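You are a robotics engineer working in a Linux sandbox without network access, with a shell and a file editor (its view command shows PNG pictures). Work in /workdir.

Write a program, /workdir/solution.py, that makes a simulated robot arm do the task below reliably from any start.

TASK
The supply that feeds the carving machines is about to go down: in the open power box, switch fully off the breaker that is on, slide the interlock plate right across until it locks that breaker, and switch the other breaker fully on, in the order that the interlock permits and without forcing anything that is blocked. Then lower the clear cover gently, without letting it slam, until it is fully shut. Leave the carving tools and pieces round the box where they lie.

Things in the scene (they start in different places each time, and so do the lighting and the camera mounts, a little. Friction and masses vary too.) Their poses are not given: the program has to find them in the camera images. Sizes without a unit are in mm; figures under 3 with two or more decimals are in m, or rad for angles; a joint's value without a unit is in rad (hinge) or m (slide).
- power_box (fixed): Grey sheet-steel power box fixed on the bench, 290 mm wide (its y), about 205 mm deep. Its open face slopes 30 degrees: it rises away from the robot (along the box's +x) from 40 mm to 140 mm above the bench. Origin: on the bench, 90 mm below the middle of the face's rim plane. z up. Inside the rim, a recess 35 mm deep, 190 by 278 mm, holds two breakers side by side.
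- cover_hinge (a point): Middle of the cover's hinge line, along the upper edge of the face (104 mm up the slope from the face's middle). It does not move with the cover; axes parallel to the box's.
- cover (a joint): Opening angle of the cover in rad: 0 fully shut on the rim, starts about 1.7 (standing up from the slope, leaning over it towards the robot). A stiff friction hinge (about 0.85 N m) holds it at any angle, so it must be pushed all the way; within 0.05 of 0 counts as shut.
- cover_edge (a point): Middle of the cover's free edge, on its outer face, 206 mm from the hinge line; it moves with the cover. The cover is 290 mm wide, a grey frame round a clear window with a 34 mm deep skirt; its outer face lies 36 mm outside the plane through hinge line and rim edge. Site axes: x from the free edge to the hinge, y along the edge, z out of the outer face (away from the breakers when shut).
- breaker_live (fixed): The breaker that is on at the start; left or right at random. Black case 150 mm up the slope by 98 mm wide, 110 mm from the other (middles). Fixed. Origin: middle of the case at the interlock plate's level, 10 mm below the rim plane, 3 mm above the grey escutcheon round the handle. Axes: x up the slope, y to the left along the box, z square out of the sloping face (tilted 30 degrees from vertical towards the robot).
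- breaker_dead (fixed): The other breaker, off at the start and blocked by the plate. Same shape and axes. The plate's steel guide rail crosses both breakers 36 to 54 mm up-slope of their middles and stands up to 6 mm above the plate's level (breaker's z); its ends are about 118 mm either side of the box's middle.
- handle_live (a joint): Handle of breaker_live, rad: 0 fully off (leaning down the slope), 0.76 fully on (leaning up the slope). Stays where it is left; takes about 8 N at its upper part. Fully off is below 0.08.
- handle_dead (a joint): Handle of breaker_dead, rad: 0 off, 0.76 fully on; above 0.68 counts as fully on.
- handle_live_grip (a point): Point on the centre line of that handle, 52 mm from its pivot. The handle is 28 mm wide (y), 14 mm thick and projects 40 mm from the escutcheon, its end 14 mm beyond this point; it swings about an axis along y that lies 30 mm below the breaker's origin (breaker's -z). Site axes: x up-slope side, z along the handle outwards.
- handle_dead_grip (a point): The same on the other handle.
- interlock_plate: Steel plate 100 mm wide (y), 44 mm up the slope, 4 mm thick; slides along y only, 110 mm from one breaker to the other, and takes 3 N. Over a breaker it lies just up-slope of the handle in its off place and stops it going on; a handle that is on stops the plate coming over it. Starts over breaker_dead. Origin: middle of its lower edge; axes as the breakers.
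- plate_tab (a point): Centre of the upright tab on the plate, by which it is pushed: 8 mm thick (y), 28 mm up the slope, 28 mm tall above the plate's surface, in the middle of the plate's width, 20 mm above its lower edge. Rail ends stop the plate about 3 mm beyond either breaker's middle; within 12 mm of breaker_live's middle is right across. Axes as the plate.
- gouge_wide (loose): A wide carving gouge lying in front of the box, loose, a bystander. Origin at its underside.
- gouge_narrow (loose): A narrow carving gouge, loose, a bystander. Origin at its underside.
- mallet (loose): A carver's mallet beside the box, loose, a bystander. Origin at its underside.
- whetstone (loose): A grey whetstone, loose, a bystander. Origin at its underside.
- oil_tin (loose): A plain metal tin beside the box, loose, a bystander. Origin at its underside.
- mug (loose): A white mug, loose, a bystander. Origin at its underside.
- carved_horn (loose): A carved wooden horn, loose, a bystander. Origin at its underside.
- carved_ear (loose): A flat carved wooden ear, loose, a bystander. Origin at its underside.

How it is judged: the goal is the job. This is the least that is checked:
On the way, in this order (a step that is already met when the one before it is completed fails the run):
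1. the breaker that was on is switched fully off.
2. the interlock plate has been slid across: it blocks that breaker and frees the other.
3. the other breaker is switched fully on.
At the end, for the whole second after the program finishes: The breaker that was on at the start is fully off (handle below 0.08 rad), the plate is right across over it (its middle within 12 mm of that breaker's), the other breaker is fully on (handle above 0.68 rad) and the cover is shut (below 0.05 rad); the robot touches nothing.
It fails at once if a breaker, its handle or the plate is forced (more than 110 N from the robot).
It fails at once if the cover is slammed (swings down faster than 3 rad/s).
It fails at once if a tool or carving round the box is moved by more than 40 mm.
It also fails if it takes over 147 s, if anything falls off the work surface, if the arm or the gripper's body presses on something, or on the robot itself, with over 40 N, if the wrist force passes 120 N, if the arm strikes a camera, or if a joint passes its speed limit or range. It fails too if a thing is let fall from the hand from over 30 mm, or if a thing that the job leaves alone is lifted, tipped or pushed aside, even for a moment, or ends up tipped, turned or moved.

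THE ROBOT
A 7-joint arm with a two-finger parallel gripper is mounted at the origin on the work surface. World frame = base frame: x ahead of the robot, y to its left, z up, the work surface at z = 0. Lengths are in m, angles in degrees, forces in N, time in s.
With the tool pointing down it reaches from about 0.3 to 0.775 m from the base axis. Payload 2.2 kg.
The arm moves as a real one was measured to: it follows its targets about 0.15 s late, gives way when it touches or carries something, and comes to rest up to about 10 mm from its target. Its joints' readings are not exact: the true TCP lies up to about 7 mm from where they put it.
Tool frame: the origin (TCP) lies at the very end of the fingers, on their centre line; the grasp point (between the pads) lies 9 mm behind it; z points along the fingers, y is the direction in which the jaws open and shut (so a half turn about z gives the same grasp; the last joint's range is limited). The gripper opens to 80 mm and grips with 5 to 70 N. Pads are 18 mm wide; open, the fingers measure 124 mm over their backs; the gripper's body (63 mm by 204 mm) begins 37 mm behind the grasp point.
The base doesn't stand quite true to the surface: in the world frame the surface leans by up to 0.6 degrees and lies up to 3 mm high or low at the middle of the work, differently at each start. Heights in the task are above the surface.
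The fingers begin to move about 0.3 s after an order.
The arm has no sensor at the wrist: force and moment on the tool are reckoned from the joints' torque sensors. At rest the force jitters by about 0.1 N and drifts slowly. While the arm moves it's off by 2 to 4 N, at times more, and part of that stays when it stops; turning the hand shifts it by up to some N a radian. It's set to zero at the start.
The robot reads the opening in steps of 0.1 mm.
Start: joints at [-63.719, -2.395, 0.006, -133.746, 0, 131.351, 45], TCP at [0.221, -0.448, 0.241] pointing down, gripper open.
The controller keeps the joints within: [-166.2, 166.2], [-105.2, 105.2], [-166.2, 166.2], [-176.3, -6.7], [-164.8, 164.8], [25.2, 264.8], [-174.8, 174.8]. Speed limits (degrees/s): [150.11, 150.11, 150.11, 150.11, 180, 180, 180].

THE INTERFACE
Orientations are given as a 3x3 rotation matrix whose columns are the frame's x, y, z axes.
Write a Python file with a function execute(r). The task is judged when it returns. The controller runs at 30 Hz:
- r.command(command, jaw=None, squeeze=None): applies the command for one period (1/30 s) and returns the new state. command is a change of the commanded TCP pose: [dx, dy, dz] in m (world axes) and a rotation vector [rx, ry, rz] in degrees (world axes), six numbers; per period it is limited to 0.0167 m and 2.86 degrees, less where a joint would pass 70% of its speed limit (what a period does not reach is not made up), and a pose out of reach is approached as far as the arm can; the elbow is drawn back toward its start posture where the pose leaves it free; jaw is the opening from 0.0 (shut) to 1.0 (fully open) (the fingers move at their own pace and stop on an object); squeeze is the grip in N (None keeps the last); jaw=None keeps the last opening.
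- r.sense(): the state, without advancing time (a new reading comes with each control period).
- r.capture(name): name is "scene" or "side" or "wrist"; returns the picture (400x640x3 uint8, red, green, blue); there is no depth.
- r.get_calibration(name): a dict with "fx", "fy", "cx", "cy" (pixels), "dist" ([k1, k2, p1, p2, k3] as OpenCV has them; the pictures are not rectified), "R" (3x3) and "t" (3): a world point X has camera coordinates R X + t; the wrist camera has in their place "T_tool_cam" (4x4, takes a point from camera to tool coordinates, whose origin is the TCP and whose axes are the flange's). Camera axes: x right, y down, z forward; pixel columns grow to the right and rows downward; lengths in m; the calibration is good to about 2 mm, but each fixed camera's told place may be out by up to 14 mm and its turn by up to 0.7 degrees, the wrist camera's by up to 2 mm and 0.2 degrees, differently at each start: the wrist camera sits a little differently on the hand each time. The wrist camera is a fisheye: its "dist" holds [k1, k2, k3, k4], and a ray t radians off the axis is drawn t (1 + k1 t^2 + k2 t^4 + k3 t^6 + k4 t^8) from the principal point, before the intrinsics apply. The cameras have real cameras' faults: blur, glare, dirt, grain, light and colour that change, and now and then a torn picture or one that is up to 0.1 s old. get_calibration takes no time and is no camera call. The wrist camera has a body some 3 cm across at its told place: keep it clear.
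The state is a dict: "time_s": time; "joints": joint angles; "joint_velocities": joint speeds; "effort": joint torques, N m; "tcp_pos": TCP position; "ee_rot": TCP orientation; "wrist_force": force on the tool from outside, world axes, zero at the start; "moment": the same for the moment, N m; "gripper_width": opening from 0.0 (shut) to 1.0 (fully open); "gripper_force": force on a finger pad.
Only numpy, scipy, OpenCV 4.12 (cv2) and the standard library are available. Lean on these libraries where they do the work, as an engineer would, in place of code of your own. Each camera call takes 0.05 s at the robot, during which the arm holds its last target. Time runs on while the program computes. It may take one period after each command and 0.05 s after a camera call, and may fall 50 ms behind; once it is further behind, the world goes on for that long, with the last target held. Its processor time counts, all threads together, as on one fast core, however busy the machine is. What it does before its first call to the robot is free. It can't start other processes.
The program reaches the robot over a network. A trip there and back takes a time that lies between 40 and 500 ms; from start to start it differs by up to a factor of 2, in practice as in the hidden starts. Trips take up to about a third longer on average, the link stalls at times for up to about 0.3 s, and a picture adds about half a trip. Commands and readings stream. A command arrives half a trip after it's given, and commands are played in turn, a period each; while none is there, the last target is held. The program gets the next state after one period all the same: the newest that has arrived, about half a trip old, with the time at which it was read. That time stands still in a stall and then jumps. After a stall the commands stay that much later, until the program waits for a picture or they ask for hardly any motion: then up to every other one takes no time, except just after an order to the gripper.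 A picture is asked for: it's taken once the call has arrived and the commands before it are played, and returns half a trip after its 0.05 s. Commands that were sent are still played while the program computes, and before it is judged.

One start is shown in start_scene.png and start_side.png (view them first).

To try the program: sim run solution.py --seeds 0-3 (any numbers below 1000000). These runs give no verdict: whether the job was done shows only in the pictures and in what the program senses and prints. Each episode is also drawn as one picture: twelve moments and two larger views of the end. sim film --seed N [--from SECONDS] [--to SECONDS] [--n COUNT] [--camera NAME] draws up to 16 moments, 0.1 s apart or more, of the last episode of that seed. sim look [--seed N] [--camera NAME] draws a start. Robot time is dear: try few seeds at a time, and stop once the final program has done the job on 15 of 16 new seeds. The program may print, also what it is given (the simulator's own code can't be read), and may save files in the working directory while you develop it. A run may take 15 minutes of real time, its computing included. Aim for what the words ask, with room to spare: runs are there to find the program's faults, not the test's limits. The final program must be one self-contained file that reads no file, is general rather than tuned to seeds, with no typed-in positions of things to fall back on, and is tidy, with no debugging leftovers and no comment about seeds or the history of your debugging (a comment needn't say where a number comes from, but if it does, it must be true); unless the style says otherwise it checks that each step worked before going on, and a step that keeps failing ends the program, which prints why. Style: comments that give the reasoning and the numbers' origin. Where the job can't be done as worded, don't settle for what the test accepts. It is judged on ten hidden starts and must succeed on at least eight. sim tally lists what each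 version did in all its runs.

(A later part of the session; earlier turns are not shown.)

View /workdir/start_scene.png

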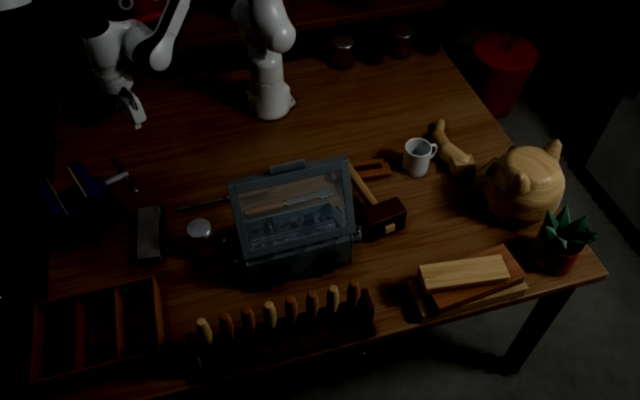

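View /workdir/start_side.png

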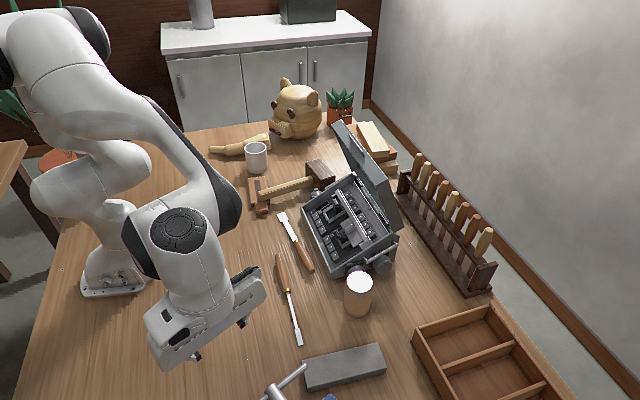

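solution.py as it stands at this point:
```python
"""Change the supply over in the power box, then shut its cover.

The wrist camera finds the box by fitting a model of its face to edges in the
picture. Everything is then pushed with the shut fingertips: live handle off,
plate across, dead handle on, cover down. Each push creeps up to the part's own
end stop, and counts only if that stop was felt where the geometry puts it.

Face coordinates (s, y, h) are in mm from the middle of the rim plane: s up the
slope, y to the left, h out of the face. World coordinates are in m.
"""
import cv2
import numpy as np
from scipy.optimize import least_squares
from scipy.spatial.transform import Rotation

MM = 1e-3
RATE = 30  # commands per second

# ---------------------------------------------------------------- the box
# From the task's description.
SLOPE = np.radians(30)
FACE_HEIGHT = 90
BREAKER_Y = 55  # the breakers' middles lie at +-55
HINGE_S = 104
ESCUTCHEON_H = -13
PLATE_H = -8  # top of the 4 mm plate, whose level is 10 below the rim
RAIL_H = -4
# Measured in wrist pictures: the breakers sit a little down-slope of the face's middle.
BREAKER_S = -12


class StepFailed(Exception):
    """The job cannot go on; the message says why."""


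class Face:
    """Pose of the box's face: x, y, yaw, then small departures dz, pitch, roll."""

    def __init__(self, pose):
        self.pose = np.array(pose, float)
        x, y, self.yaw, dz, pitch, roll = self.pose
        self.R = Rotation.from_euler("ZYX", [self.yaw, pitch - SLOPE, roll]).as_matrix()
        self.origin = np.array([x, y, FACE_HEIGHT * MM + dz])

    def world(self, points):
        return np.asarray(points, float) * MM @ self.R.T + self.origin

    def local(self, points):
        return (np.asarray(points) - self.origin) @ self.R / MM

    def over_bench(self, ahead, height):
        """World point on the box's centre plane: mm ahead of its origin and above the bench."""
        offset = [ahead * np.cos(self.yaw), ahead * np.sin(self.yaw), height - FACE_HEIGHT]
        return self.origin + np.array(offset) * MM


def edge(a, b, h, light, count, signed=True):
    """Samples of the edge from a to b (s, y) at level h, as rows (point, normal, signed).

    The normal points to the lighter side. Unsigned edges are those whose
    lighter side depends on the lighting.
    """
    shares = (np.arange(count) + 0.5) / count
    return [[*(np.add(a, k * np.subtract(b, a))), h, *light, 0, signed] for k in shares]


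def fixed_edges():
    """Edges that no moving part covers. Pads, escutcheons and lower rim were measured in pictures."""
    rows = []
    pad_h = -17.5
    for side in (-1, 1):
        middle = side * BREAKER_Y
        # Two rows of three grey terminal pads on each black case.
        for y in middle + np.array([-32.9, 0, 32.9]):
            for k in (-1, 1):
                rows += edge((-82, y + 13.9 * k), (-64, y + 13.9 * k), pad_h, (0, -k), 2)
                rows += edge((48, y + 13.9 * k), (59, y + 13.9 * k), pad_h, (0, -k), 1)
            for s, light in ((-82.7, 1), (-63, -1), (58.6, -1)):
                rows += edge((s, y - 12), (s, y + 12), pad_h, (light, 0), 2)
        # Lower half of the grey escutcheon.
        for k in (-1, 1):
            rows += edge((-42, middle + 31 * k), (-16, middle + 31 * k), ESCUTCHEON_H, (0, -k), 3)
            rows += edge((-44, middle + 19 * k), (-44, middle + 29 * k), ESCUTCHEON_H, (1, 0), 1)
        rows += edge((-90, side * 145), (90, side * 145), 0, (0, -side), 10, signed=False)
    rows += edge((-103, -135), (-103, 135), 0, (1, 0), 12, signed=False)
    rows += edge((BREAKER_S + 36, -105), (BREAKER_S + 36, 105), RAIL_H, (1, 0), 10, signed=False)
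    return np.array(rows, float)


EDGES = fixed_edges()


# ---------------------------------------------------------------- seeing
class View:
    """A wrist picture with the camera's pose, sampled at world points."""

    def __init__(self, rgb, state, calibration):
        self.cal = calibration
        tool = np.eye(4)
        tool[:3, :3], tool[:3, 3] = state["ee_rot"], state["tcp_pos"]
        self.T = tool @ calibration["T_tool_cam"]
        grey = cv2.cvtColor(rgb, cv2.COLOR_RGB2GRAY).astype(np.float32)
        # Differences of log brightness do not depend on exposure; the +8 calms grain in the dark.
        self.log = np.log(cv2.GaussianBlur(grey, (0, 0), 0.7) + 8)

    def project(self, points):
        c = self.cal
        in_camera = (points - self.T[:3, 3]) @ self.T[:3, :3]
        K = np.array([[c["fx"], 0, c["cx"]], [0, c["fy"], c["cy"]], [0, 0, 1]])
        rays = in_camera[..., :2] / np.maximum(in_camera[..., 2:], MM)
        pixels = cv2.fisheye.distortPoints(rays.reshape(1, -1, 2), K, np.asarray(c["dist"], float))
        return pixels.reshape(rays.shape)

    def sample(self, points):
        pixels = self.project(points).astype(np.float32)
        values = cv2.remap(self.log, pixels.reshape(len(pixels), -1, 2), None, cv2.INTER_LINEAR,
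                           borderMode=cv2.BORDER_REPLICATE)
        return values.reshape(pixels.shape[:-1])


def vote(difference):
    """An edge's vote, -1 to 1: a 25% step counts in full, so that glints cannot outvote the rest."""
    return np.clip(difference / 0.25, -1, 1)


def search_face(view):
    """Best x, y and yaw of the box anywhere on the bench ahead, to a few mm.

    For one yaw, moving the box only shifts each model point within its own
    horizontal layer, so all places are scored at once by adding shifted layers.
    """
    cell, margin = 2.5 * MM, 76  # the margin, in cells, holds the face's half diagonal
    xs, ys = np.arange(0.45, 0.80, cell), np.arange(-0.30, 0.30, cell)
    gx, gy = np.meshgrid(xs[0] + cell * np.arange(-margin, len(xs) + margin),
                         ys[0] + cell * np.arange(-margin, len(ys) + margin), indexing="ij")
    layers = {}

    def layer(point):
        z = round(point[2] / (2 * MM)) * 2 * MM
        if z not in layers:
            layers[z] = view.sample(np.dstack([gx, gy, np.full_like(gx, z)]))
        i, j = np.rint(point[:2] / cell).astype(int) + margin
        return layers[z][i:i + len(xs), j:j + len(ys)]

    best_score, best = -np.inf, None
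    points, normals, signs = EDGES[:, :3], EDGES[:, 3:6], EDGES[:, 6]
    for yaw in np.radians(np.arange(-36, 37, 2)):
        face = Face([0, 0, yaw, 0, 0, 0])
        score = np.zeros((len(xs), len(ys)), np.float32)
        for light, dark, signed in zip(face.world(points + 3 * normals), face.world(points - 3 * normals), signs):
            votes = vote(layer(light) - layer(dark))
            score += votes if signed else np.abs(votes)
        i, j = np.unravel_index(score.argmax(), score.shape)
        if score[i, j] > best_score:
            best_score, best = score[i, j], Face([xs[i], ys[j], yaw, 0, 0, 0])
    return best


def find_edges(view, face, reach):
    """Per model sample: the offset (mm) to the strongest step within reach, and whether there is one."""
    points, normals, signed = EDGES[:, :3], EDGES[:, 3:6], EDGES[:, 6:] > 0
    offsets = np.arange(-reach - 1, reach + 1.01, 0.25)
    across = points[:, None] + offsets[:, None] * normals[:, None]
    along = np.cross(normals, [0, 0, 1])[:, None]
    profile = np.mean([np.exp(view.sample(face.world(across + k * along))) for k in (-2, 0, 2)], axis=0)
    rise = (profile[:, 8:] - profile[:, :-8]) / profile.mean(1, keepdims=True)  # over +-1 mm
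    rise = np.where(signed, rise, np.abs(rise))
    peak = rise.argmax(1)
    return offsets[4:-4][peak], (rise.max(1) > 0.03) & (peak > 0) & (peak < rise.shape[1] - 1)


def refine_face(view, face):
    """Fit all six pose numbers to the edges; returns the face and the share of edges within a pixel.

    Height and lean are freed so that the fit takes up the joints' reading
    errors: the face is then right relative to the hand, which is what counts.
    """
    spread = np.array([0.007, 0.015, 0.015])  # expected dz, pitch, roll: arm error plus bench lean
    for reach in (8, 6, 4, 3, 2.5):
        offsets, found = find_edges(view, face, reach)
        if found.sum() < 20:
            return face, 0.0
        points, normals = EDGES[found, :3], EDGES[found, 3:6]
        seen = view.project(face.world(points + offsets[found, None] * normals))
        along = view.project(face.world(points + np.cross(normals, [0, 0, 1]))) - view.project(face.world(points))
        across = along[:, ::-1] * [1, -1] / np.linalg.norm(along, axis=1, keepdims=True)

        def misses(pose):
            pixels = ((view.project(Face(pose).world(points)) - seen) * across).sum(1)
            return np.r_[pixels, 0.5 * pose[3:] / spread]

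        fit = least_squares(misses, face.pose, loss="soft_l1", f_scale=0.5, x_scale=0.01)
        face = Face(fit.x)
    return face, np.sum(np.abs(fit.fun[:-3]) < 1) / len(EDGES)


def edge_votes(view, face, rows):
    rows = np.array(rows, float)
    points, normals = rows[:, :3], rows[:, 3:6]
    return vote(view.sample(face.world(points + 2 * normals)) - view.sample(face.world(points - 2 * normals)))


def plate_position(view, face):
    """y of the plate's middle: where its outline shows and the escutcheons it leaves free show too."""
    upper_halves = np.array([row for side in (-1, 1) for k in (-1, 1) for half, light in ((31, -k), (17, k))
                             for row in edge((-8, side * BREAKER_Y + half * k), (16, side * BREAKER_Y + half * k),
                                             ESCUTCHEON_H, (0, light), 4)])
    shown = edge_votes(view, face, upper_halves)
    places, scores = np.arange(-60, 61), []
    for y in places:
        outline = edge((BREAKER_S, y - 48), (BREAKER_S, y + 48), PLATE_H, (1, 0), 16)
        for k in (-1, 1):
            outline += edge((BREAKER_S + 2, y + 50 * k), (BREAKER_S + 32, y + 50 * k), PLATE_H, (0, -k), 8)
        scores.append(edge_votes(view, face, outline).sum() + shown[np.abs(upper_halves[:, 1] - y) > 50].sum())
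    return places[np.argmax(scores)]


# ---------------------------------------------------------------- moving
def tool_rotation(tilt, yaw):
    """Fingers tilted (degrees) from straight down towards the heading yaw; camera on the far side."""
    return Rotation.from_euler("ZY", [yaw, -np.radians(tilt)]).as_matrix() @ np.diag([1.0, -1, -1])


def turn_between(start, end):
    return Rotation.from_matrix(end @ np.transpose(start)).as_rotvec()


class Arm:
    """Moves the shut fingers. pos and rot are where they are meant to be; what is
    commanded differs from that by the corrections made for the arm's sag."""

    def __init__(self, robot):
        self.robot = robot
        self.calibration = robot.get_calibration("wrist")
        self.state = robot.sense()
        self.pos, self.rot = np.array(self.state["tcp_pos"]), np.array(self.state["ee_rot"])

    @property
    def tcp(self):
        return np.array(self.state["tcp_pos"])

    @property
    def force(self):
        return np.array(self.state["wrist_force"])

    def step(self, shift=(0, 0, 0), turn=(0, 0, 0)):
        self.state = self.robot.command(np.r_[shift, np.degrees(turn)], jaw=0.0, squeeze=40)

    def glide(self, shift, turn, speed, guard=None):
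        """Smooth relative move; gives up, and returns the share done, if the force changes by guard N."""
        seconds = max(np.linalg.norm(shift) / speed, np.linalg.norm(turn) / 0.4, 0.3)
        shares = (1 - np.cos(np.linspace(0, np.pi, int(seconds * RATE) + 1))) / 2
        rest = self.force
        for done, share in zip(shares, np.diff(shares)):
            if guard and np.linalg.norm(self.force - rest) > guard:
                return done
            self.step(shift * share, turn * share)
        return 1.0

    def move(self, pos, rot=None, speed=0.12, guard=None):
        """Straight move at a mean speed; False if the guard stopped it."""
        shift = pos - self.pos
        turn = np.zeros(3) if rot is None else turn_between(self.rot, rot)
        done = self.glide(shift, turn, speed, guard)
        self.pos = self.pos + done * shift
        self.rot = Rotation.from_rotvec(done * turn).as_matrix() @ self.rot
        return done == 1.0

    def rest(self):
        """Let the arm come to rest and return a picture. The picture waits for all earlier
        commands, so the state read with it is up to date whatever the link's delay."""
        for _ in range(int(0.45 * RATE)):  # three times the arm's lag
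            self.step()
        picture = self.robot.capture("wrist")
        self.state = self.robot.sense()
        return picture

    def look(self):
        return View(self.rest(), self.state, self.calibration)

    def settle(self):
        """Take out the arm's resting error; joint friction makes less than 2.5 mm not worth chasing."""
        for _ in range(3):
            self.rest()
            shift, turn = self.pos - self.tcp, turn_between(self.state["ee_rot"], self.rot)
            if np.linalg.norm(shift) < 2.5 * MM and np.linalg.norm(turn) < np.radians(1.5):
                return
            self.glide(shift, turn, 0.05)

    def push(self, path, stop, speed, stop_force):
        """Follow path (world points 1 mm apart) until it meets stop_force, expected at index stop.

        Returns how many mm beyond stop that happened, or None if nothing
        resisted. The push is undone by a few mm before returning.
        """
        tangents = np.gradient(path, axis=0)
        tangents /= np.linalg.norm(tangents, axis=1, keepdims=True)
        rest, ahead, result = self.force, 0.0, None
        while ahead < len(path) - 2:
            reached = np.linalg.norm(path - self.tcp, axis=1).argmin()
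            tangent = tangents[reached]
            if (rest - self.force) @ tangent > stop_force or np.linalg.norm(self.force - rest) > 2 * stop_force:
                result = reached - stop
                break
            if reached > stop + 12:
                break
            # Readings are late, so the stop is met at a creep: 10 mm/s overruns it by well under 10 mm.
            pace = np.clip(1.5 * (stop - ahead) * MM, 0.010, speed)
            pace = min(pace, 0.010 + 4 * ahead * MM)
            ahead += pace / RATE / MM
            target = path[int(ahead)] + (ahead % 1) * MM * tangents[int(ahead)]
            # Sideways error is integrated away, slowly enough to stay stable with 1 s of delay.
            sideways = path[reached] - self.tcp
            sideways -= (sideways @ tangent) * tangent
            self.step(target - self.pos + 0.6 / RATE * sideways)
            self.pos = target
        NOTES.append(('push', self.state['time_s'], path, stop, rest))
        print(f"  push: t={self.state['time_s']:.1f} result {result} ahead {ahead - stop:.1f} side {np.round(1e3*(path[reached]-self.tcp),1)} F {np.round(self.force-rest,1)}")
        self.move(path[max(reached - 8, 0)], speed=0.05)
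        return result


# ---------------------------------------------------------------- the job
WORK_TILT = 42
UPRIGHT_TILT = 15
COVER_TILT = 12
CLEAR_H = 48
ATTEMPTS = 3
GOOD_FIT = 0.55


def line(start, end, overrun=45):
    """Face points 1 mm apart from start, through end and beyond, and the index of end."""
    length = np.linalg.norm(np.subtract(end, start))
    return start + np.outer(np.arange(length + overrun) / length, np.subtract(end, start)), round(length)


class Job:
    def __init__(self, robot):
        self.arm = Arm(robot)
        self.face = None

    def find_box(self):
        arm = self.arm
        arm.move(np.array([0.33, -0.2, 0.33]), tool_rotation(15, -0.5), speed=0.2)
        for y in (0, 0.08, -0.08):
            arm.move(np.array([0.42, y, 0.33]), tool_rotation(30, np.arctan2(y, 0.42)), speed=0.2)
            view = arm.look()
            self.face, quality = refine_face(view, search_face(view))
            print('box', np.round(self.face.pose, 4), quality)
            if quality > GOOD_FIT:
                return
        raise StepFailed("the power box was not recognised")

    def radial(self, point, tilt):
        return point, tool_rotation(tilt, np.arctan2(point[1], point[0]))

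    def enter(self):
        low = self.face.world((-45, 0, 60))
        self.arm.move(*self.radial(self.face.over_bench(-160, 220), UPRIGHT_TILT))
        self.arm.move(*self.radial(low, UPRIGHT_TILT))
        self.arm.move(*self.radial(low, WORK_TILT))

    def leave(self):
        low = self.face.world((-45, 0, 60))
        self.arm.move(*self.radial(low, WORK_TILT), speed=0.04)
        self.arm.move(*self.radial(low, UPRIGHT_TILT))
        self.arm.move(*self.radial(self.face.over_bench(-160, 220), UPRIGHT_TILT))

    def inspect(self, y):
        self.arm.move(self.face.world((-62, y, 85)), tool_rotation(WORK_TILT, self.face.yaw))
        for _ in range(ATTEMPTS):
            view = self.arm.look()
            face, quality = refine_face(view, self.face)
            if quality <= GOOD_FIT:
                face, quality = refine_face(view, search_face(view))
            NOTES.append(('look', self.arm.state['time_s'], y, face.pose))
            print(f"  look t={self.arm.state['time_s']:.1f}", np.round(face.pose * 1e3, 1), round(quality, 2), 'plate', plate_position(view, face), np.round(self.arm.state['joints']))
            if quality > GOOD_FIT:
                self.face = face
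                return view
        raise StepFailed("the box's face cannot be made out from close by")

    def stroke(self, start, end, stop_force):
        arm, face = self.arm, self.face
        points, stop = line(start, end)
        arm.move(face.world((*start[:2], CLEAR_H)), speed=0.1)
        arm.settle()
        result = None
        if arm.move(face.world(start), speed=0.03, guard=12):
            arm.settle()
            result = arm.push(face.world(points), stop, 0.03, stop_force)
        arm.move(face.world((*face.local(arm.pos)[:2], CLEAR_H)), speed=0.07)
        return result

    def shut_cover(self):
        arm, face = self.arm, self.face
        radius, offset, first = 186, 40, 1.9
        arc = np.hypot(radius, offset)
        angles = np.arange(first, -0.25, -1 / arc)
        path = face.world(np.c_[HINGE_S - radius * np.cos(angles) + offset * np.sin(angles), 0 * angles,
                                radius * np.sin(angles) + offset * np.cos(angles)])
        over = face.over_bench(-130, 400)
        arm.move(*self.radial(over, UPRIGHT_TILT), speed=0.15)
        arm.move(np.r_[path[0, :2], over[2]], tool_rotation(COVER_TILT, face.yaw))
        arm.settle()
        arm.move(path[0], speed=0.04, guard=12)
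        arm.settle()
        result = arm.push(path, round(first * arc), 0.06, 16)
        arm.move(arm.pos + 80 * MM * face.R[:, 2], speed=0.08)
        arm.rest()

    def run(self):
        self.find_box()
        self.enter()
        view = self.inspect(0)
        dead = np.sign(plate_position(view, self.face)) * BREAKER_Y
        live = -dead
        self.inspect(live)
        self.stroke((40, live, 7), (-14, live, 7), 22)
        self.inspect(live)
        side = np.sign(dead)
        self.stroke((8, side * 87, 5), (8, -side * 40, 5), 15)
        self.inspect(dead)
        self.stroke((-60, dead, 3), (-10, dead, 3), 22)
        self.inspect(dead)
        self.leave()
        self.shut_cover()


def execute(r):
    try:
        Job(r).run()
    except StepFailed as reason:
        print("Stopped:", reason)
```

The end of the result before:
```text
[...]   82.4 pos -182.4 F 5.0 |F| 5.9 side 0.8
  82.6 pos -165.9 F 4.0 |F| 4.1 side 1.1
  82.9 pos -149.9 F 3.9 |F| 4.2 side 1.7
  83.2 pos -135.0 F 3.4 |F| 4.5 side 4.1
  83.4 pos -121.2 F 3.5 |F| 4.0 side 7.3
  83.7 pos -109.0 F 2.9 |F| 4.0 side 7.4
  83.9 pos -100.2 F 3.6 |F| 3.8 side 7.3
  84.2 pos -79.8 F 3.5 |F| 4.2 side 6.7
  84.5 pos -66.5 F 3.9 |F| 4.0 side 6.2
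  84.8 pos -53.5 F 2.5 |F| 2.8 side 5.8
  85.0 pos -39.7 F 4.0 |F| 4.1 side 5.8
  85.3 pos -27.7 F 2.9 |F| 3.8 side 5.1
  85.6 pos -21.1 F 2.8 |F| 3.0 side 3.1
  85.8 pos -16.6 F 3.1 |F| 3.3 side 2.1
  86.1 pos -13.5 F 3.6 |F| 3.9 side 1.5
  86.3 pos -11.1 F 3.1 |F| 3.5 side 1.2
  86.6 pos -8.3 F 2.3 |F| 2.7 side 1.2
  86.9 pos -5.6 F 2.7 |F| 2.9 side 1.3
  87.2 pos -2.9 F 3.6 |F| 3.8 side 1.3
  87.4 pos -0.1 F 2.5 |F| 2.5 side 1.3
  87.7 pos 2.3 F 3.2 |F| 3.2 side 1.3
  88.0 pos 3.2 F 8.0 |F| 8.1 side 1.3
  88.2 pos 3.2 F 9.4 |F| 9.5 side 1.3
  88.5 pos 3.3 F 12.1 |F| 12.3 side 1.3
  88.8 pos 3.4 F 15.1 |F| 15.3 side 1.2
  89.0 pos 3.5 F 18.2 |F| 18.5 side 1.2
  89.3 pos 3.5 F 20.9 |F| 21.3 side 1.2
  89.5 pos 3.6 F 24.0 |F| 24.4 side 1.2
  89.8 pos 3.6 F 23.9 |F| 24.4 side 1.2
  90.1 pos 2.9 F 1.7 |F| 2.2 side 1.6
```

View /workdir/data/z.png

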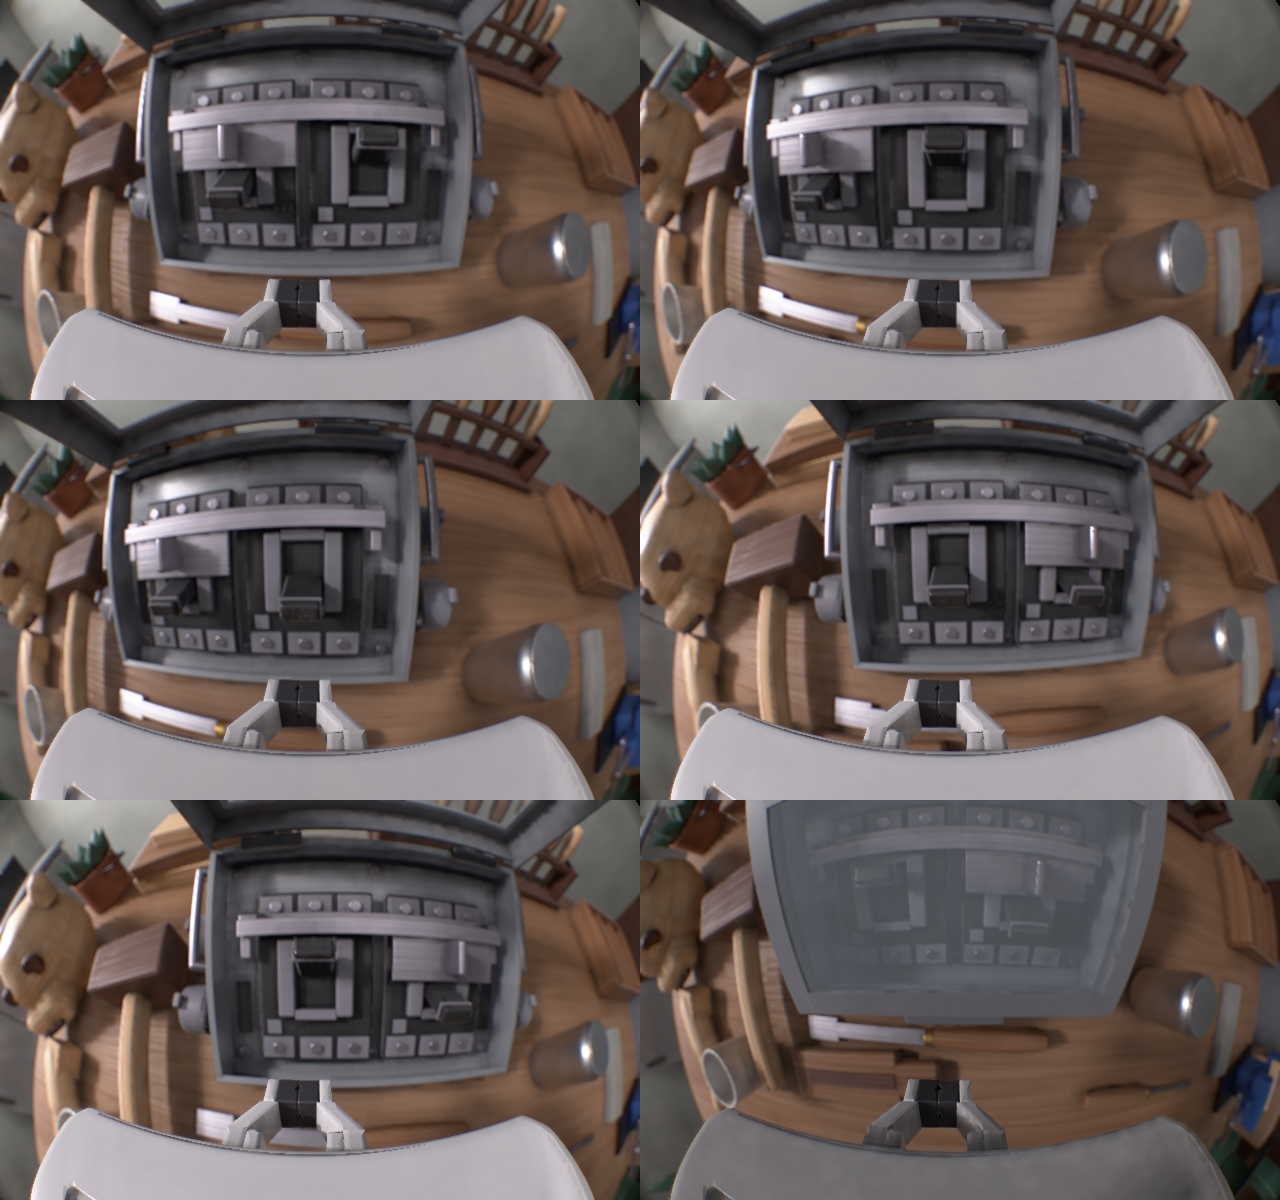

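```bash
cd /workdir; cat > dev/stress.py <<'E'
import sys;sys.path.insert(0,'.')
from solution import *
import pickle,glob
np.set_printoptions(precision=2,suppress=True,linewidth=170)
rng=np.random.default_rng(0)
def degr(im,m):
    x=im.astype('f4');mean=x[30:250,180:440].mean()
    if m==1: x=x*25/mean+rng.normal(0,3,x.shape)
    if m==2: x=x*230/mean
    if m==3: x=cv2.GaussianBlur(x,(0,0),1.6)+rng.normal(0,4,x.shape)
    if m==4: x[130:]=np.roll(x[130:],9,1)
    if m==5: x=x*.45+130
    return x.clip(0,255).astype('u1')
def bars(v,f,y):
    return [edge_votes(v,f,edge((BREAKER_S+26*k,y-12),(BREAKER_S+26*k,y+12),-13,(k,0),6)).mean() for k in(-1,1)]
def bars2(v,f,y):
    g=lambda s,ys:np.median(v.sample(f.world([[(s,y+d,-13) for d in ys]])))
    return [g(BREAKER_S+30*k,range(-10,11,4))-g(BREAKER_S+26*k,(-27,-24,-21,21,24,27)) for k in(-1,1)]
L=pickle.load(open('data/log_921542917.pkl','rb'))
looks=[(n,[p for p in L['pics'] if abs(p[2]['time_s']-n[1])<1e-6][0]) for n in L['notes'] if n[0]=='look']
for n,p in looks:
    for m in range(6):
        v=View(degr(p[1],m),p[2],L['cal']);f,q=refine_face(v,Face(n[3]+[.005,-.005,.01,0,0,0]))
        print(n[2],m,round(q,2),(f.world((0,n[2],5))-Face(n[3]).world((0,n[2],5)))*1e3,plate_position(v,f),np.array(bars(v,f,n[2] or -55)),np.array(bars2(v,f,n[2] or -55)))
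for fn in glob.glob('data/log_*.pkl'):
    L=pickle.load(open(fn,'rb'));p=L['pics'][0]
    for m in range(6):
        v=View(degr(p[1],m),p[2],L['cal']);f,q=refine_face(v,search_face(v))
        print(m,f.pose*1e3,round(q,2),plate_position(v,f),'wrong',np.array([refine_face(v,Face(f.pose+d))[1] for d in ([0,.033,0,0,0,0],[.03,0,0,0,0,0],[-.1,.1,0,0,0,0])]))
E
python3 dev/stress.py
```

```text
0 0 0.94 [-0.02  0.   -0.01] 54 [1.  0.2] [-0.   -0.46]
0 1 0.93 [ 0.06  0.   -0.05] 54 [1.   0.11] [-0.   -0.35]
0 2 0.66 [-0.5  -0.14  0.82] 55 [1.   0.18] [ 0.   -0.39]
0 3 0.84 [ 0.37  0.18 -0.51] 54 [1.   0.12] [-0.01 -0.46]
0 4 0.81 [ 0.42 -7.34 -0.38] 53 [1.   0.12] [ 0.   -0.47]
0 5 0.93 [-0.23 -0.07  0.11] 54 [0.7  0.03] [ 0.  -0.1]
-55 0 0.85 [-0.05  0.07  0.05] 55 [1.   0.15] [ 0.01 -0.56]
-55 1 0.86 [0.02 0.13 0.11] 55 [1.   0.29] [ 0.   -0.49]
-55 2 0.57 [0.08 0.44 0.53] 52 [1.   0.16] [ 0.   -0.47]
-55 3 0.79 [ 0.28  0.11 -0.34] 55 [1.   0.07] [ 0.01 -0.58]
-55 4 0.85 [ 0.14 -7.24 -0.05] 53 [1.   0.13] [ 0.01 -0.57]
-55 5 0.83 [ 0.02 -0.05 -0.05] 55 [0.73 0.02] [ 0.   -0.12]
-55 0 0.86 [0.07 0.1  0.02] 55 [0.47 1.  ] [-0.49 -0.12]
-55 1 0.85 [ 0.25  0.17 -0.17] 55 [0.39 1.  ] [-0.42 -0.1 ]
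-55 2 0.59 [0.08 1.14 0.44] 53 [0.5 1. ] [-0.45 -0.  ]
-55 3 0.78 [ 1.05  0.28 -0.64] 56 [-0.28  1.  ] [-0.43 -0.14]
-55 4 0.83 [ 0.29 -7.12 -0.19] 53 [0.46 1.  ] [-0.49 -0.11]
-55 5 0.82 [ 0.1   0.13 -0.03] 55 [0.07 0.76] [-0.09 -0.03]
55 0 0.92 [-0.05 -0.01 -0.01] -58 [-1.  1.] [-0.64 -0.19]
55 1 0.89 [-0.09  0.07 -0.08] -58 [-1.  1.] [-0.49 -0.17]
55 2 0.72 [-0.69  0.24  0.58] -57 [-1.  1.] [-0.62 -0.02]
55 3 0.88 [ 0.08  0.02 -0.38] -60 [-0.96  1.  ] [-0.66 -0.22]
55 4 0.74 [ 0.31 -7.82  0.3 ] -59 [-1.  1.] [-0.64 -0.17]
55 5 0.87 [ 0.02  0.02 -0.09] -58 [-0.21  0.83] [-0.12 -0.05]
55 0 0.9 [-0.07  0.01  0.  ] -59 [1.  0.1] [ 0.01 -0.53]
55 1 0.91 [ 0.02  0.14 -0.27] -58 [1.   0.09] [ 0.01 -0.46]
55 2 0.69 [-0.51  0.27  0.47] -59 [1.  0.1] [ 0.   -0.41]
55 3 0.86 [ 0.18 -0.07 -0.18] -60 [ 1.   -0.01] [ 0.   -0.55]
55 4 0.75 [ 1.13 -7.46 -0.16] -59 [1.  0.1] [ 0.01 -0.54]
55 5 0.86 [-0.07 -0.01 -0.03] -58 [0.7  0.02] [ 0.   -0.12]
0 [ 640.36  -54.6  -253.96    4.74    4.81  -11.55] 1.0 55 wrong [0.67 0.35 0.18]
1 [ 640.23  -54.47 -253.65    4.87    1.13  -15.52] 0.98 55 wrong [0.75 0.42 0.28]
2 [ 638.92  -54.32 -254.68    5.97   -7.8    -4.69] 0.94 55 wrong [0.58 0.29 0.17]
3 [ 643.84  -55.04 -258.65    1.37  101.41  -26.74] 0.63 56 wrong [0.41 0.27 0.21]
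4 [ 641.69  -55.33 -242.35    4.22    9.89   -2.65] 0.58 55 wrong [0.52 0.37 0.19]
5 [ 640.23  -54.55 -253.85    4.85    4.7   -11.93] 0.97 55 wrong [0.58 0.32 0.  ]
0 [652.36 -71.08 251.72   1.19  21.62 -33.35] 0.93 54 wrong [0.64 0.38 0.26]
1 [652.21 -71.05 253.35   1.41  18.65 -35.32] 0.92 54 wrong [0.62 0.43 0.32]
2 [652.06 -71.19 251.28   1.09  18.98 -33.1 ] 0.92 53 wrong [0.74 0.38 0.22]
3 [654.08 -71.   250.32   0.5  105.4   -4.42] 0.67 53 wrong [0.58 0.29 0.19]
4 [650.1  -72.28 259.07   4.78  52.89  36.67] 0.68 54 wrong [0.48 0.42 0.35]
5 [651.74 -71.3  251.83   2.16  11.68 -21.16] 0.76 55 wrong [0.46 0.17 0.  ]
0 [615.56  88.85  73.08  -0.27 -11.93 -10.23] 0.98 54 wrong [0.65 0.45 0.23]
1 [615.51  88.79  72.66  -0.3  -14.48  -8.82] 0.98 54 wrong [0.65 0.48 0.33]
2 [614.79  88.74  74.14   0.56 -16.62 -12.68] 0.94 56 wrong [0.63 0.42 0.28]
3 [615.97  88.83  73.87  -1.72  -9.98   0.73] 0.83 54 wrong [0.52 0.43 0.25]
4 [616.25  74.22  83.12  -0.86   9.49 -58.59] 0.87 -60 wrong [0.68 0.41 0.26]
5 [615.5   88.82  73.69  -0.12 -12.46 -11.41] 0.95 55 wrong [0.55 0.3  0.17]
```

```bash
cd /workdir; python3 - <<'E'
s=open('solution.py').read()
head=s[:s.index("# ---------------------------------------------------------------- moving")]
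head=head.replace("for reach in (8, 6, 4, 3, 2.5):","for reach in (13, 9, 6, 4, 3, 2.5):  # starts below half the pads' pitch")
head=head.replace('''def edge_votes(view, face, rows):
''','''def edge_votes(view, face, rows):
    """The vote of each edge sample for being just where the model has it."""
''')
head=head.rstrip()+'''


def handle_reading(view, face, y):
    """Positive if the handle at y looks on, negative if off; about +-1 or more in a clear picture.

    Seen from above, the black handle hides the grey bar at whichever end of its
    slot it leans to. A bar that shows has an edge against the dark slot and the
    same brightness as the escutcheon's sides.
    """
    def brightness(s, offsets):
        return np.median(view.sample(face.world([(s, y + k, ESCUTCHEON_H) for k in offsets])))

    def shows(end):
        slot_end = BREAKER_S + 26 * end
        rows = edge((slot_end, y - 12), (slot_end, y + 12), ESCUTCHEON_H, (end, 0), 6)
        unlike = brightness(slot_end + 4 * end, range(-10, 11, 4)) - brightness(slot_end, (-27, -24, -21, 21, 24, 27))
        return edge_votes(view, face, rows).mean() - 2 * min(abs(unlike), 0.5)

    return shows(-1) - shows(1)


'''
tail='''# ---------------------------------------------------------------- moving
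def tool_rotation(tilt, yaw):
    """Fingers tilted (degrees) from straight down towards the heading yaw; camera on the far side."""
    return Rotation.from_euler("ZY", [yaw, -np.radians(tilt)]).as_matrix() @ np.diag([1.0, -1, -1])


def outwards(point, tilt):
    """Tool rotation tilted straight away from the base, which keeps the arm in one vertical plane."""
    return tool_rotation(tilt, np.arctan2(point[1], point[0]))


def turn_between(start, end):
    return Rotation.from_matrix(end @ np.transpose(start)).as_rotvec()


class Arm:
    """Moves the shut fingers. pos and rot are where they are meant to be; what is
    commanded differs from that by the corrections made for the arm's resting error."""

    def __init__(self, robot):
        self.robot = robot
        self.calibration = robot.get_calibration("wrist")
        self.state = robot.sense()
        self.pos, self.rot = self.tcp, np.array(self.state["ee_rot"])

    @property
    def tcp(self):
        return np.array(self.state["tcp_pos"])

    @property
    def force(self):
        return np.array(self.state["wrist_force"])

    def step(self, shift=(0, 0, 0), turn=(0, 0, 0)):
        self.state = self.robot.command(np.r_[shift, np.degrees(turn)], jaw=0.0, squeeze=40)

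    def glide(self, shift, turn=np.zeros(3), speed=0.05, guard=np.inf):
        """Smooth relative move, cut short if the force changes by guard N; returns the share done."""
        seconds = max(np.linalg.norm(shift) / speed, np.linalg.norm(turn) / 0.4, 0.3)
        shares = (1 - np.cos(np.linspace(0, np.pi, int(seconds * RATE) + 1))) / 2
        before = self.force
        for done, share in zip(shares, np.diff(shares)):
            if np.linalg.norm(self.force - before) > guard:
                return done
            self.step(shift * share, turn * share)
        return 1.0

    def move(self, pos, rot=None, speed=0.12):
        """Straight move through free space; 25 N is far beyond the force reading's error."""
        rot = self.rot if rot is None else rot
        if self.glide(pos - self.pos, turn_between(self.rot, rot), speed, guard=25) < 1:
            raise StepFailed("the arm met something on a move that should be free")
        self.pos, self.rot = pos, rot

    def view(self):
        """A picture waits for all earlier commands, so the state read with it is up to date."""
        picture = self.robot.capture("wrist")
        self.state = self.robot.sense()
        return View(picture, self.state, self.calibration)

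    def rest(self):
        """Hold for three times the arm's lag, then catch up with the link's delay."""
        for _ in range(int(0.45 * RATE)):
            self.step()
        return self.view()

    def settle(self):
        """Take out the resting error; joint friction makes less than 2.5 mm not worth chasing."""
        for _ in range(3):
            self.rest()
            shift, turn = self.pos - self.tcp, turn_between(self.state["ee_rot"], self.rot)
            if np.linalg.norm(shift) < 2.5 * MM and np.linalg.norm(turn) < np.radians(1.5):
                return
            self.glide(shift, turn)

    def lower(self, pos):
        """Go slowly down beside a part; False if the fingers land on something instead."""
        before, shift = self.force, pos - self.pos
        done = self.glide(shift, speed=0.035, guard=12)
        self.pos = self.pos + done * shift
        self.rest()
        # Neither reading is good enough alone: contact shows as both lag and force.
        lag = self.pos - self.tcp
        if done < 1 or (lag @ shift / np.linalg.norm(shift) > 7 * MM and np.linalg.norm(self.force - before) > 6):
            return False
        if np.linalg.norm(lag) > 2.5 * MM:
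            self.glide(lag)
        return True

    def push(self, path, stop, speed, stop_force):
        """Follow path (world points 1 mm apart) until stop_force resists, as is expected at index stop.

        Returns how many mm beyond stop that was (inf if nothing resisted), and
        leaves the fingers a little way back along the path, out of contact.
        """
        tangents = np.gradient(path, axis=0)
        tangents /= np.linalg.norm(tangents, axis=1, keepdims=True)
        first = ahead = np.linalg.norm(path - self.pos, axis=1).argmin()
        before, trim, beyond = self.force, np.zeros(3), np.inf
        while True:
            reached = np.linalg.norm(path - self.tcp, axis=1).argmin()
            tangent, resistance = tangents[reached], before - self.force
            if resistance @ tangent > stop_force or np.linalg.norm(resistance) > 2 * stop_force:
                beyond = reached - stop
                break
            if reached > stop + 15 or ahead > len(path) - 4:
                break
            # The stop is met at a creep. The arm gives about 1 mm per 0.7 N (measured),
            # so a reading that is a whole second late adds only some 8 N.
            pace = np.clip(min(1.5 * (stop - ahead), 12 + 4 * (ahead - first)) * MM, 0.012, speed)
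            ahead += pace / RATE / MM
            target = path[int(ahead)] + (ahead % 1) * MM * tangents[int(ahead)]
            # Sideways error is integrated away, slowly enough to stay stable with 1 s of delay.
            sideways = path[reached] - self.tcp
            sideways = (sideways - (sideways @ tangent) * tangent) * 0.6 / RATE
            self.step(target - self.pos + sideways)
            self.pos, trim = target, trim + sideways
        released = path[max(reached - 10, 0)]
        self.glide(released - self.pos - trim, speed=0.06)
        self.pos = released
        self.rest()
        return beyond


# ---------------------------------------------------------------- the job
ATTEMPTS = 3
GOOD_FIT = 0.5  # share of edges; true fits gave 0.57 or more even in over-exposed pictures

# Tilts of the fingers from straight down, in degrees.
WORK_TILT = 42  # 12 more than square to the face: keeps the camera some 30 mm off the open cover's window
UPRIGHT_TILT = 15
COVER_TILT = 12  # hooks behind the cover, which leans 22 towards the robot, and stays within reach

CLEAR_H = 48  # fingertips travel at twice the height of the handles and the tab
OVERRUN = 70  # mm that a target may run past a stop: enough for the soft arm to build up the force
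STOP_TOLERANCE = 8  # mm between a felt stop and its place; covers the errors of arm and camera

# Forces that only an end stop gives: about twice the part's own, plus the reading's 4 N error.
HANDLE_FORCE, PLATE_FORCE, COVER_FORCE = 22, 14, 16

# Fingertip strokes as (start, end). Each starts 9 mm or more clear of the part and ends where
# the part is at its stop, from the parts' sizes and fingertips 18 mm (s) by about 25 mm (y).
OFF_STROKE = (40, -14)  # s; the handle swings 0.38 rad either way about a pivot at h = -40
ON_STROKE = (-60, -10)  # s
PLATE_STROKE = (87, -41)  # y, counted towards the dead breaker
TAB_S = BREAKER_S + 20
STROKE_H = 6  # midway between the rail's top and the top of handles and tab

# The fingertips' arc on the cover: 20 mm in from the free edge, and 4 mm off the outer
# face, as it is their corner that touches.
COVER_RADIUS, COVER_OFFSET = 206 - 20, 36 + 4


def straight_path(face, start, end):
    """World points 1 mm apart from start, through end and on past it, and the index of end."""
    run = np.subtract(end, start)
    length = np.linalg.norm(run)
    return face.world(start + np.outer(np.arange(length + OVERRUN) / length, run)), round(length)


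def cover_path(face, first_angle):
    """The same round the hinge, from first_angle through shut."""
    arc = np.hypot(COVER_RADIUS, COVER_OFFSET)
    angles = np.arange(first_angle, -OVERRUN / arc, -1 / arc)
    s = HINGE_S - COVER_RADIUS * np.cos(angles) + COVER_OFFSET * np.sin(angles)
    h = COVER_RADIUS * np.sin(angles) + COVER_OFFSET * np.cos(angles)
    return face.world(np.c_[s, np.zeros_like(s), h]), round(first_angle * arc)


def stop_fault(beyond):
    """What is wrong with the stop that a push felt, or None."""
    if np.isinf(beyond):
        return "no end stop was felt"
    if abs(beyond) > STOP_TOLERANCE:
        return f"it stopped {beyond:+d} mm from where its end stop should be"
    return None


def repeat(what, attempt):
    """Run attempt, which returns a fault or None, until it works."""
    for _ in range(ATTEMPTS):
        fault = attempt()
        if fault is None:
            print(f"Done: {what}")
            return
        print(f"Failed to {what}: {fault}")
    raise StepFailed(f"could not {what} in {ATTEMPTS} attempts")


class Job:
    def __init__(self, robot):
        self.arm = Arm(robot)
        self.face = None

    def locate(self, tolerance):
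        """Update the face and return the view, or None. Two pictures must agree within
        tolerance (mm), because a torn one can give a good fit in the wrong place."""
        view, middles = self.arm.rest(), []
        for _ in range(5):
            fits = [refine_face(view, self.face)] if self.face else []
            if not fits or fits[0][1] < 0.7:
                fits.append(refine_face(view, search_face(view)))
            face, quality = max(fits, key=lambda fit: fit[1])
            if quality > GOOD_FIT:
                if any(np.linalg.norm(face.origin - other) < tolerance * MM for other in middles):
                    self.face = face
                    return view
                middles.append(face.origin)
            view = self.arm.view()
        return None

    def find_box(self):
        """Look over the bench from high up and close to the base, short of anything on it."""
        via = np.array([0.33, -0.2, 0.33])
        self.arm.move(via, outwards(via, UPRIGHT_TILT), speed=0.2)
        for y in (0, 0.08, -0.08):
            lookout = np.array([0.42, y, 0.33])
            self.arm.move(lookout, outwards(lookout, 30), speed=0.2)
            if self.locate(tolerance=5):
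                self.face = Face([*self.face.pose[:3], 0, 0, 0])  # the lean is ill measured from afar
                return
        raise StepFailed("the power box was not recognised")

    def doorway(self):
        """Poses from in front of the open cover to over the breakers.

        Tilting the hand takes the wrist through straight. With the upper arm upright as
        well, or the hand turned out of the arm's plane, the shoulder would whip round; so
        the hand is tilted low down, with the arm stretched forward and in one plane.
        """
        outside, inside = self.face.over_bench(-160, 220), self.face.world((-45, 0, 60))
        return [(outside, outwards(outside, UPRIGHT_TILT)), (inside, outwards(inside, UPRIGHT_TILT)),
                (inside, outwards(inside, WORK_TILT))]

    def inspect(self, y):
        """Measure the face afresh with the camera 190 mm over it at y; the fingers hide none of it there."""
        self.arm.move(self.face.world((-62, y, 85)), tool_rotation(WORK_TILT, self.face.yaw))
        view = self.locate(tolerance=2)
        if view is None:
            raise StepFailed("the box's face cannot be made out from close by")
        return view

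    def stroke(self, start, end, stop_force):
        """Lower the fingertips at start (s, y), push to the stop at end, lift out; returns any fault."""
        arm, face = self.arm, self.face
        path, stop = straight_path(face, (*start, STROKE_H), (*end, STROKE_H))
        arm.move(face.world((*start, CLEAR_H)), speed=0.1)
        arm.settle()
        if arm.lower(path[0]):
            fault = stop_fault(arm.push(path, stop, 0.03, stop_force))
        else:
            fault = "the fingers landed on something beside it"
        arm.move(face.world((*face.local(arm.pos)[:2], CLEAR_H)), speed=0.07)
        return fault

    def switch(self, y, on):
        """The felt stop shows that the handle went all the way; the picture, that it was the handle."""
        start, end = ON_STROKE if on else OFF_STROKE
        fault = self.stroke((start, y), (end, y), HANDLE_FORCE)
        view = self.inspect(y)
        if not fault and handle_reading(view, self.face, y) * (1 if on else -1) < -0.5:
            fault = "the picture shows the handle still at the other end"
        return fault

    def slide_plate(self, dead_y):
        side = np.sign(dead_y)
        fault = self.stroke((TAB_S, side * PLATE_STROKE[0]), (TAB_S, side * PLATE_STROKE[1]), PLATE_FORCE)
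        view = self.inspect(dead_y)
        seen = plate_position(view, self.face)
        if not fault and abs(seen + dead_y) > 10:
            fault = f"the picture shows the plate {abs(seen + dead_y):.0f} mm from the breaker's middle"
        return fault

    def shut_cover(self):
        """Reach over the free edge and push the outer face round the hinge, at 0.3 rad/s."""
        arm, face = self.arm, self.face
        over = face.over_bench(-130, 400)  # the open cover and its lip stand about 360 mm high
        arm.move(over, outwards(over, UPRIGHT_TILT), speed=0.15)
        for first_angle in (1.93, 2.05):  # some 30 and 55 mm behind a cover at 1.7 rad
            path, stop = cover_path(face, first_angle)
            above = np.r_[path[0, :2], over[2]]
            arm.move(above, tool_rotation(COVER_TILT, face.yaw))
            arm.settle()
            if arm.lower(path[0]):
                break
            arm.move(np.r_[arm.pos[:2], over[2]], speed=0.07)
        else:
            raise StepFailed("the fingers cannot get behind the cover")
        repeat("shut the cover", lambda: stop_fault(arm.push(path, stop, 0.06, COVER_FORCE)))
        arm.move(arm.pos + 80 * MM * face.R[:, 2], speed=0.08)
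        arm.rest()

    def run(self):
        self.find_box()
        for pose in self.doorway():
            self.arm.move(*pose)

        # The plate starts over the dead breaker, which tells the two apart.
        view = self.inspect(0)
        dead_y = BREAKER_Y if plate_position(view, self.face) > 0 else -BREAKER_Y
        view = self.inspect(-dead_y)
        if abs(plate_position(view, self.face) - dead_y) > 15:
            raise StepFailed("the pictures do not agree on which breaker the plate blocks")

        repeat("switch the live breaker off", lambda: self.switch(-dead_y, on=False))
        repeat("slide the plate across", lambda: self.slide_plate(dead_y))
        repeat("switch the other breaker on", lambda: self.switch(dead_y, on=True))

        # The first move out is slow, to give the elbow time to draw back into the arm's plane.
        for pose, speed in zip(self.doorway()[::-1], (0.04, 0.12, 0.12)):
            self.arm.move(*pose, speed=speed)
        self.shut_cover()


def execute(r):
    try:
        Job(r).run()
    except StepFailed as reason:
        print(f"Stopped: {reason}")
'''
open('solution.py','w').write(head+tail)
E
cat > dev/notes.py <<'E'

_push=Arm.push
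def _p(self,path,stop,speed,sf):
    rest=self.force;b=_push(self,path,stop,speed,sf)
    NOTES.append(('push',self.state['time_s'],path,stop,rest));print('   push t=%.1f beyond'%self.state['time_s'],b);return b
Arm.push=_p
_loc=Job.locate
def _l(self,tolerance):
    t=self.arm.state['time_s'];v=_loc(self,tolerance)
    if v is not None:
        f=self.face;y=f.local(v.T[:3,3])[1];NOTES.append(('look',self.arm.state['time_s'],y,f.pose))
        print('   look t=%.1f (%.1f)'%(self.arm.state['time_s'],self.arm.state['time_s']-t),np.round(f.pose*1e3).astype(int),'q %.2f'%refine_face(v,f)[1],'plate',plate_position(v,f),'handle %.2f'%handle_reading(v,f,55*np.sign(y)) if abs(y)>25 else '',np.round(self.arm.state['joints']).astype(int))
    return v
Job.locate=_l
E
cat > dev/basin.py <<'E'
import sys;sys.path.insert(0,'.')
from solution import *
import pickle
rng=np.random.default_rng(0)
L=pickle.load(open('data/log_921542917.pkl','rb'))
for n in L['notes']:
    if n[0]!='look':continue
    p=[p for p in L['pics'] if abs(p[2]['time_s']-n[1])<1e-6][0];v=View(p[1],p[2],L['cal']);e=[]
    for i in range(25):
        f,q=refine_face(v,Face(n[3]+rng.uniform(-1,1,6)*[.012,.012,.03,.007,.02,.02]));e.append((round(np.linalg.norm(f.origin-Face(n[3]).origin)*1e3,1),round(q,2)))
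    print(np.array(sorted(e)[-3:]).tolist(),handle_reading(v,Face(n[3]),n[2] or -55))
E
python3 dev/basin.py; cat solution.py dev/logwrap.py dev/notes.py > dev/t.py; sim run dev/t.py --seeds 1,4,5
```

```text
[[0.0, 0.95], [0.0, 0.95], [0.0, 0.95]] 1.715909
[[0.2, 0.86], [0.2, 0.87], [0.2, 0.87]] 1.8393662
[[0.2, 0.87], [0.3, 0.87], [0.4, 0.87]] -1.2668638
[[0.1, 0.92], [0.1, 0.92], [0.1, 0.92]] -2.612339
[[0.1, 0.9], [0.1, 0.9], [0.1, 0.9]] 1.8809159
seed 1: ran (94.67 s, 1.44 s of it while the program computed)
  peaks (forces smoothed over 0.04 s; joint_speed as a share of its limit): {'wrist_N': 27.07, 'joint_speed': 0.42}
  printed:
       look t=5.1 (2.3) [652 -73 253   2   9 -31] q 0.95 plate 54 handle -1.50 [ -10  -38   12 -163   14  153   36]
       look t=12.0 (1.8) [647 -70 257  -1   7 -22] q 0.86 plate 54  [ -46   26   22 -140  -49  204   53]
       look t=15.0 (2.5) [646 -72 254  -3  10 -22] q 0.84 plate 54 handle 1.29 [ -66   33   36 -135  -55  196   49]
       push t=29.1 beyond -2
       look t=32.0 (1.8) [647 -72 256  -1   6 -29] q 0.86 plate 54 handle -2.94 [ -73   38   50 -138  -16  193   11]
    Done: switch the live breaker off
       push t=49.6 beyond 1
       look t=53.0 (1.8) [651 -69 258   2   5 -24] q 0.85 plate -59 handle -3.00 [ -50   28   38 -148  -13  207   24]
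    Done: slide the plate across
       push t=64.0 beyond 4
       look t=66.8 (1.8) [650 -69 257   1   4 -24] q 0.86 plate -58 handle 1.39 [ -39   25   26 -147  -23  208   35]
    Done: switch the other breaker on
       push t=91.0 beyond 2
    Done: shut the cover
    data/log_921569336.pkl
seed 4: ran (95.29 s, 1.52 s of it while the program computed)
  peaks (forces smoothed over 0.04 s; joint_speed as a share of its limit): {'wrist_N': 24.32, 'joint_speed': 0.42}
  printed:
       look t=5.2 (2.4) [ 660    3 -209    2   -3  -22] q 1.00 plate 55 handle 1.68 [ -10  -38   12 -163   14  153   36]
       look t=11.5 (1.9) [ 662    8 -208    3   -1  -20] q 0.92 plate 55  [  24   24  -14 -144   24  208   45]
       look t=13.8 (1.9) [ 660    8 -208    2   -5  -17] q 0.90 plate 55 handle 1.94 [  17   22  -14 -147   15  208   47]
       push t=27.9 beyond 1
       look t=30.9 (1.9) [ 660    8 -208    2   -6  -16] q 0.87 plate 57 handle -0.80 [  15   22  -13 -146   12  209   50]
    Done: switch the live breaker off
       push t=49.0 beyond 0
       look t=52.4 (1.9) [ 664    8 -205    4    0  -28] q 0.94 plate -30 handle -1.57 [  47   30  -29 -138   29  201   52]
    Failed to slide the plate across: the picture shows the plate 25 mm from the breaker's middle
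       push t=69.9 beyond 2
       look t=73.4 (1.9) [ 664    8 -204    4   -4  -26] q 0.92 plate -30 handle -0.91 [  45   29  -27 -138   29  202   52]
    Failed to slide the plate across: the picture shows the plate 25 mm from the breaker's middle
       push t=90.2 beyond 2
       look t=93.6 (1.9) [ 664    8 -204    4    0  -27] q 0.92 plate -30 handle -0.69 [  47   30  -29 -138   28  201   52]
    Failed to slide the plate across: the picture shows the plate 25 mm from the breaker's middle
    Stopped: could not slide the plate across in 3 attempts
    data/log_921569577.pkl
seed 5: ran (87.48 s, 1.43 s of it while the program computed)
  peaks (forces smoothed over 0.04 s; joint_speed as a share of its limit): {'wrist_N': 31.52, 'joint_speed': 0.41}
  printed:
       look t=4.7 (1.8) [650  72 -95  -1  -4 -12] q 0.97 plate -56 handle -1.01 [ -10  -38   12 -163   14  153   36]
       look t=10.7 (1.4) [653  78 -94   1  -6  -9] q 0.89 plate -55  [  29   24  -13 -145   23  208   46]
       look t=12.7 (1.4) [654  78 -93   2  -7 -13] q 0.93 plate -55 handle 1.07 [  45   25  -20 -141   35  205   44]
       push t=26.1 beyond 2
       look t=28.6 (1.4) [654  78 -93   2  -4 -12] q 0.95 plate -55 handle -1.57 [  56   30  -34 -140   19  201   61]
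    Done: switch the live breaker off
       push t=44.1 beyond -5
       look t=47.0 (1.4) [651  78 -95   0  -1  -9] q 0.81 plate 58 handle -2.06 [  27   24  -20 -147    7  210   55]
    Done: slide the plate across
       push t=58.5 beyond 2
       look t=61.0 (1.4) [651  78 -95   0  -7  -5] q 0.82 plate 58 handle 0.91 [  18   23  -10 -148   11  212   49]
    Done: switch the other breaker on
       push t=84.0 beyond 1
    Done: shut the cover
    data/log_921569056.pkl
seed 1 drawn, picture: /workdir/pics/film_7_1.png
seed 4 drawn, picture: /workdir/pics/film_7_4.png
seed 5 drawn, picture: /workdir/pics/film_7_5.png
3 run
```

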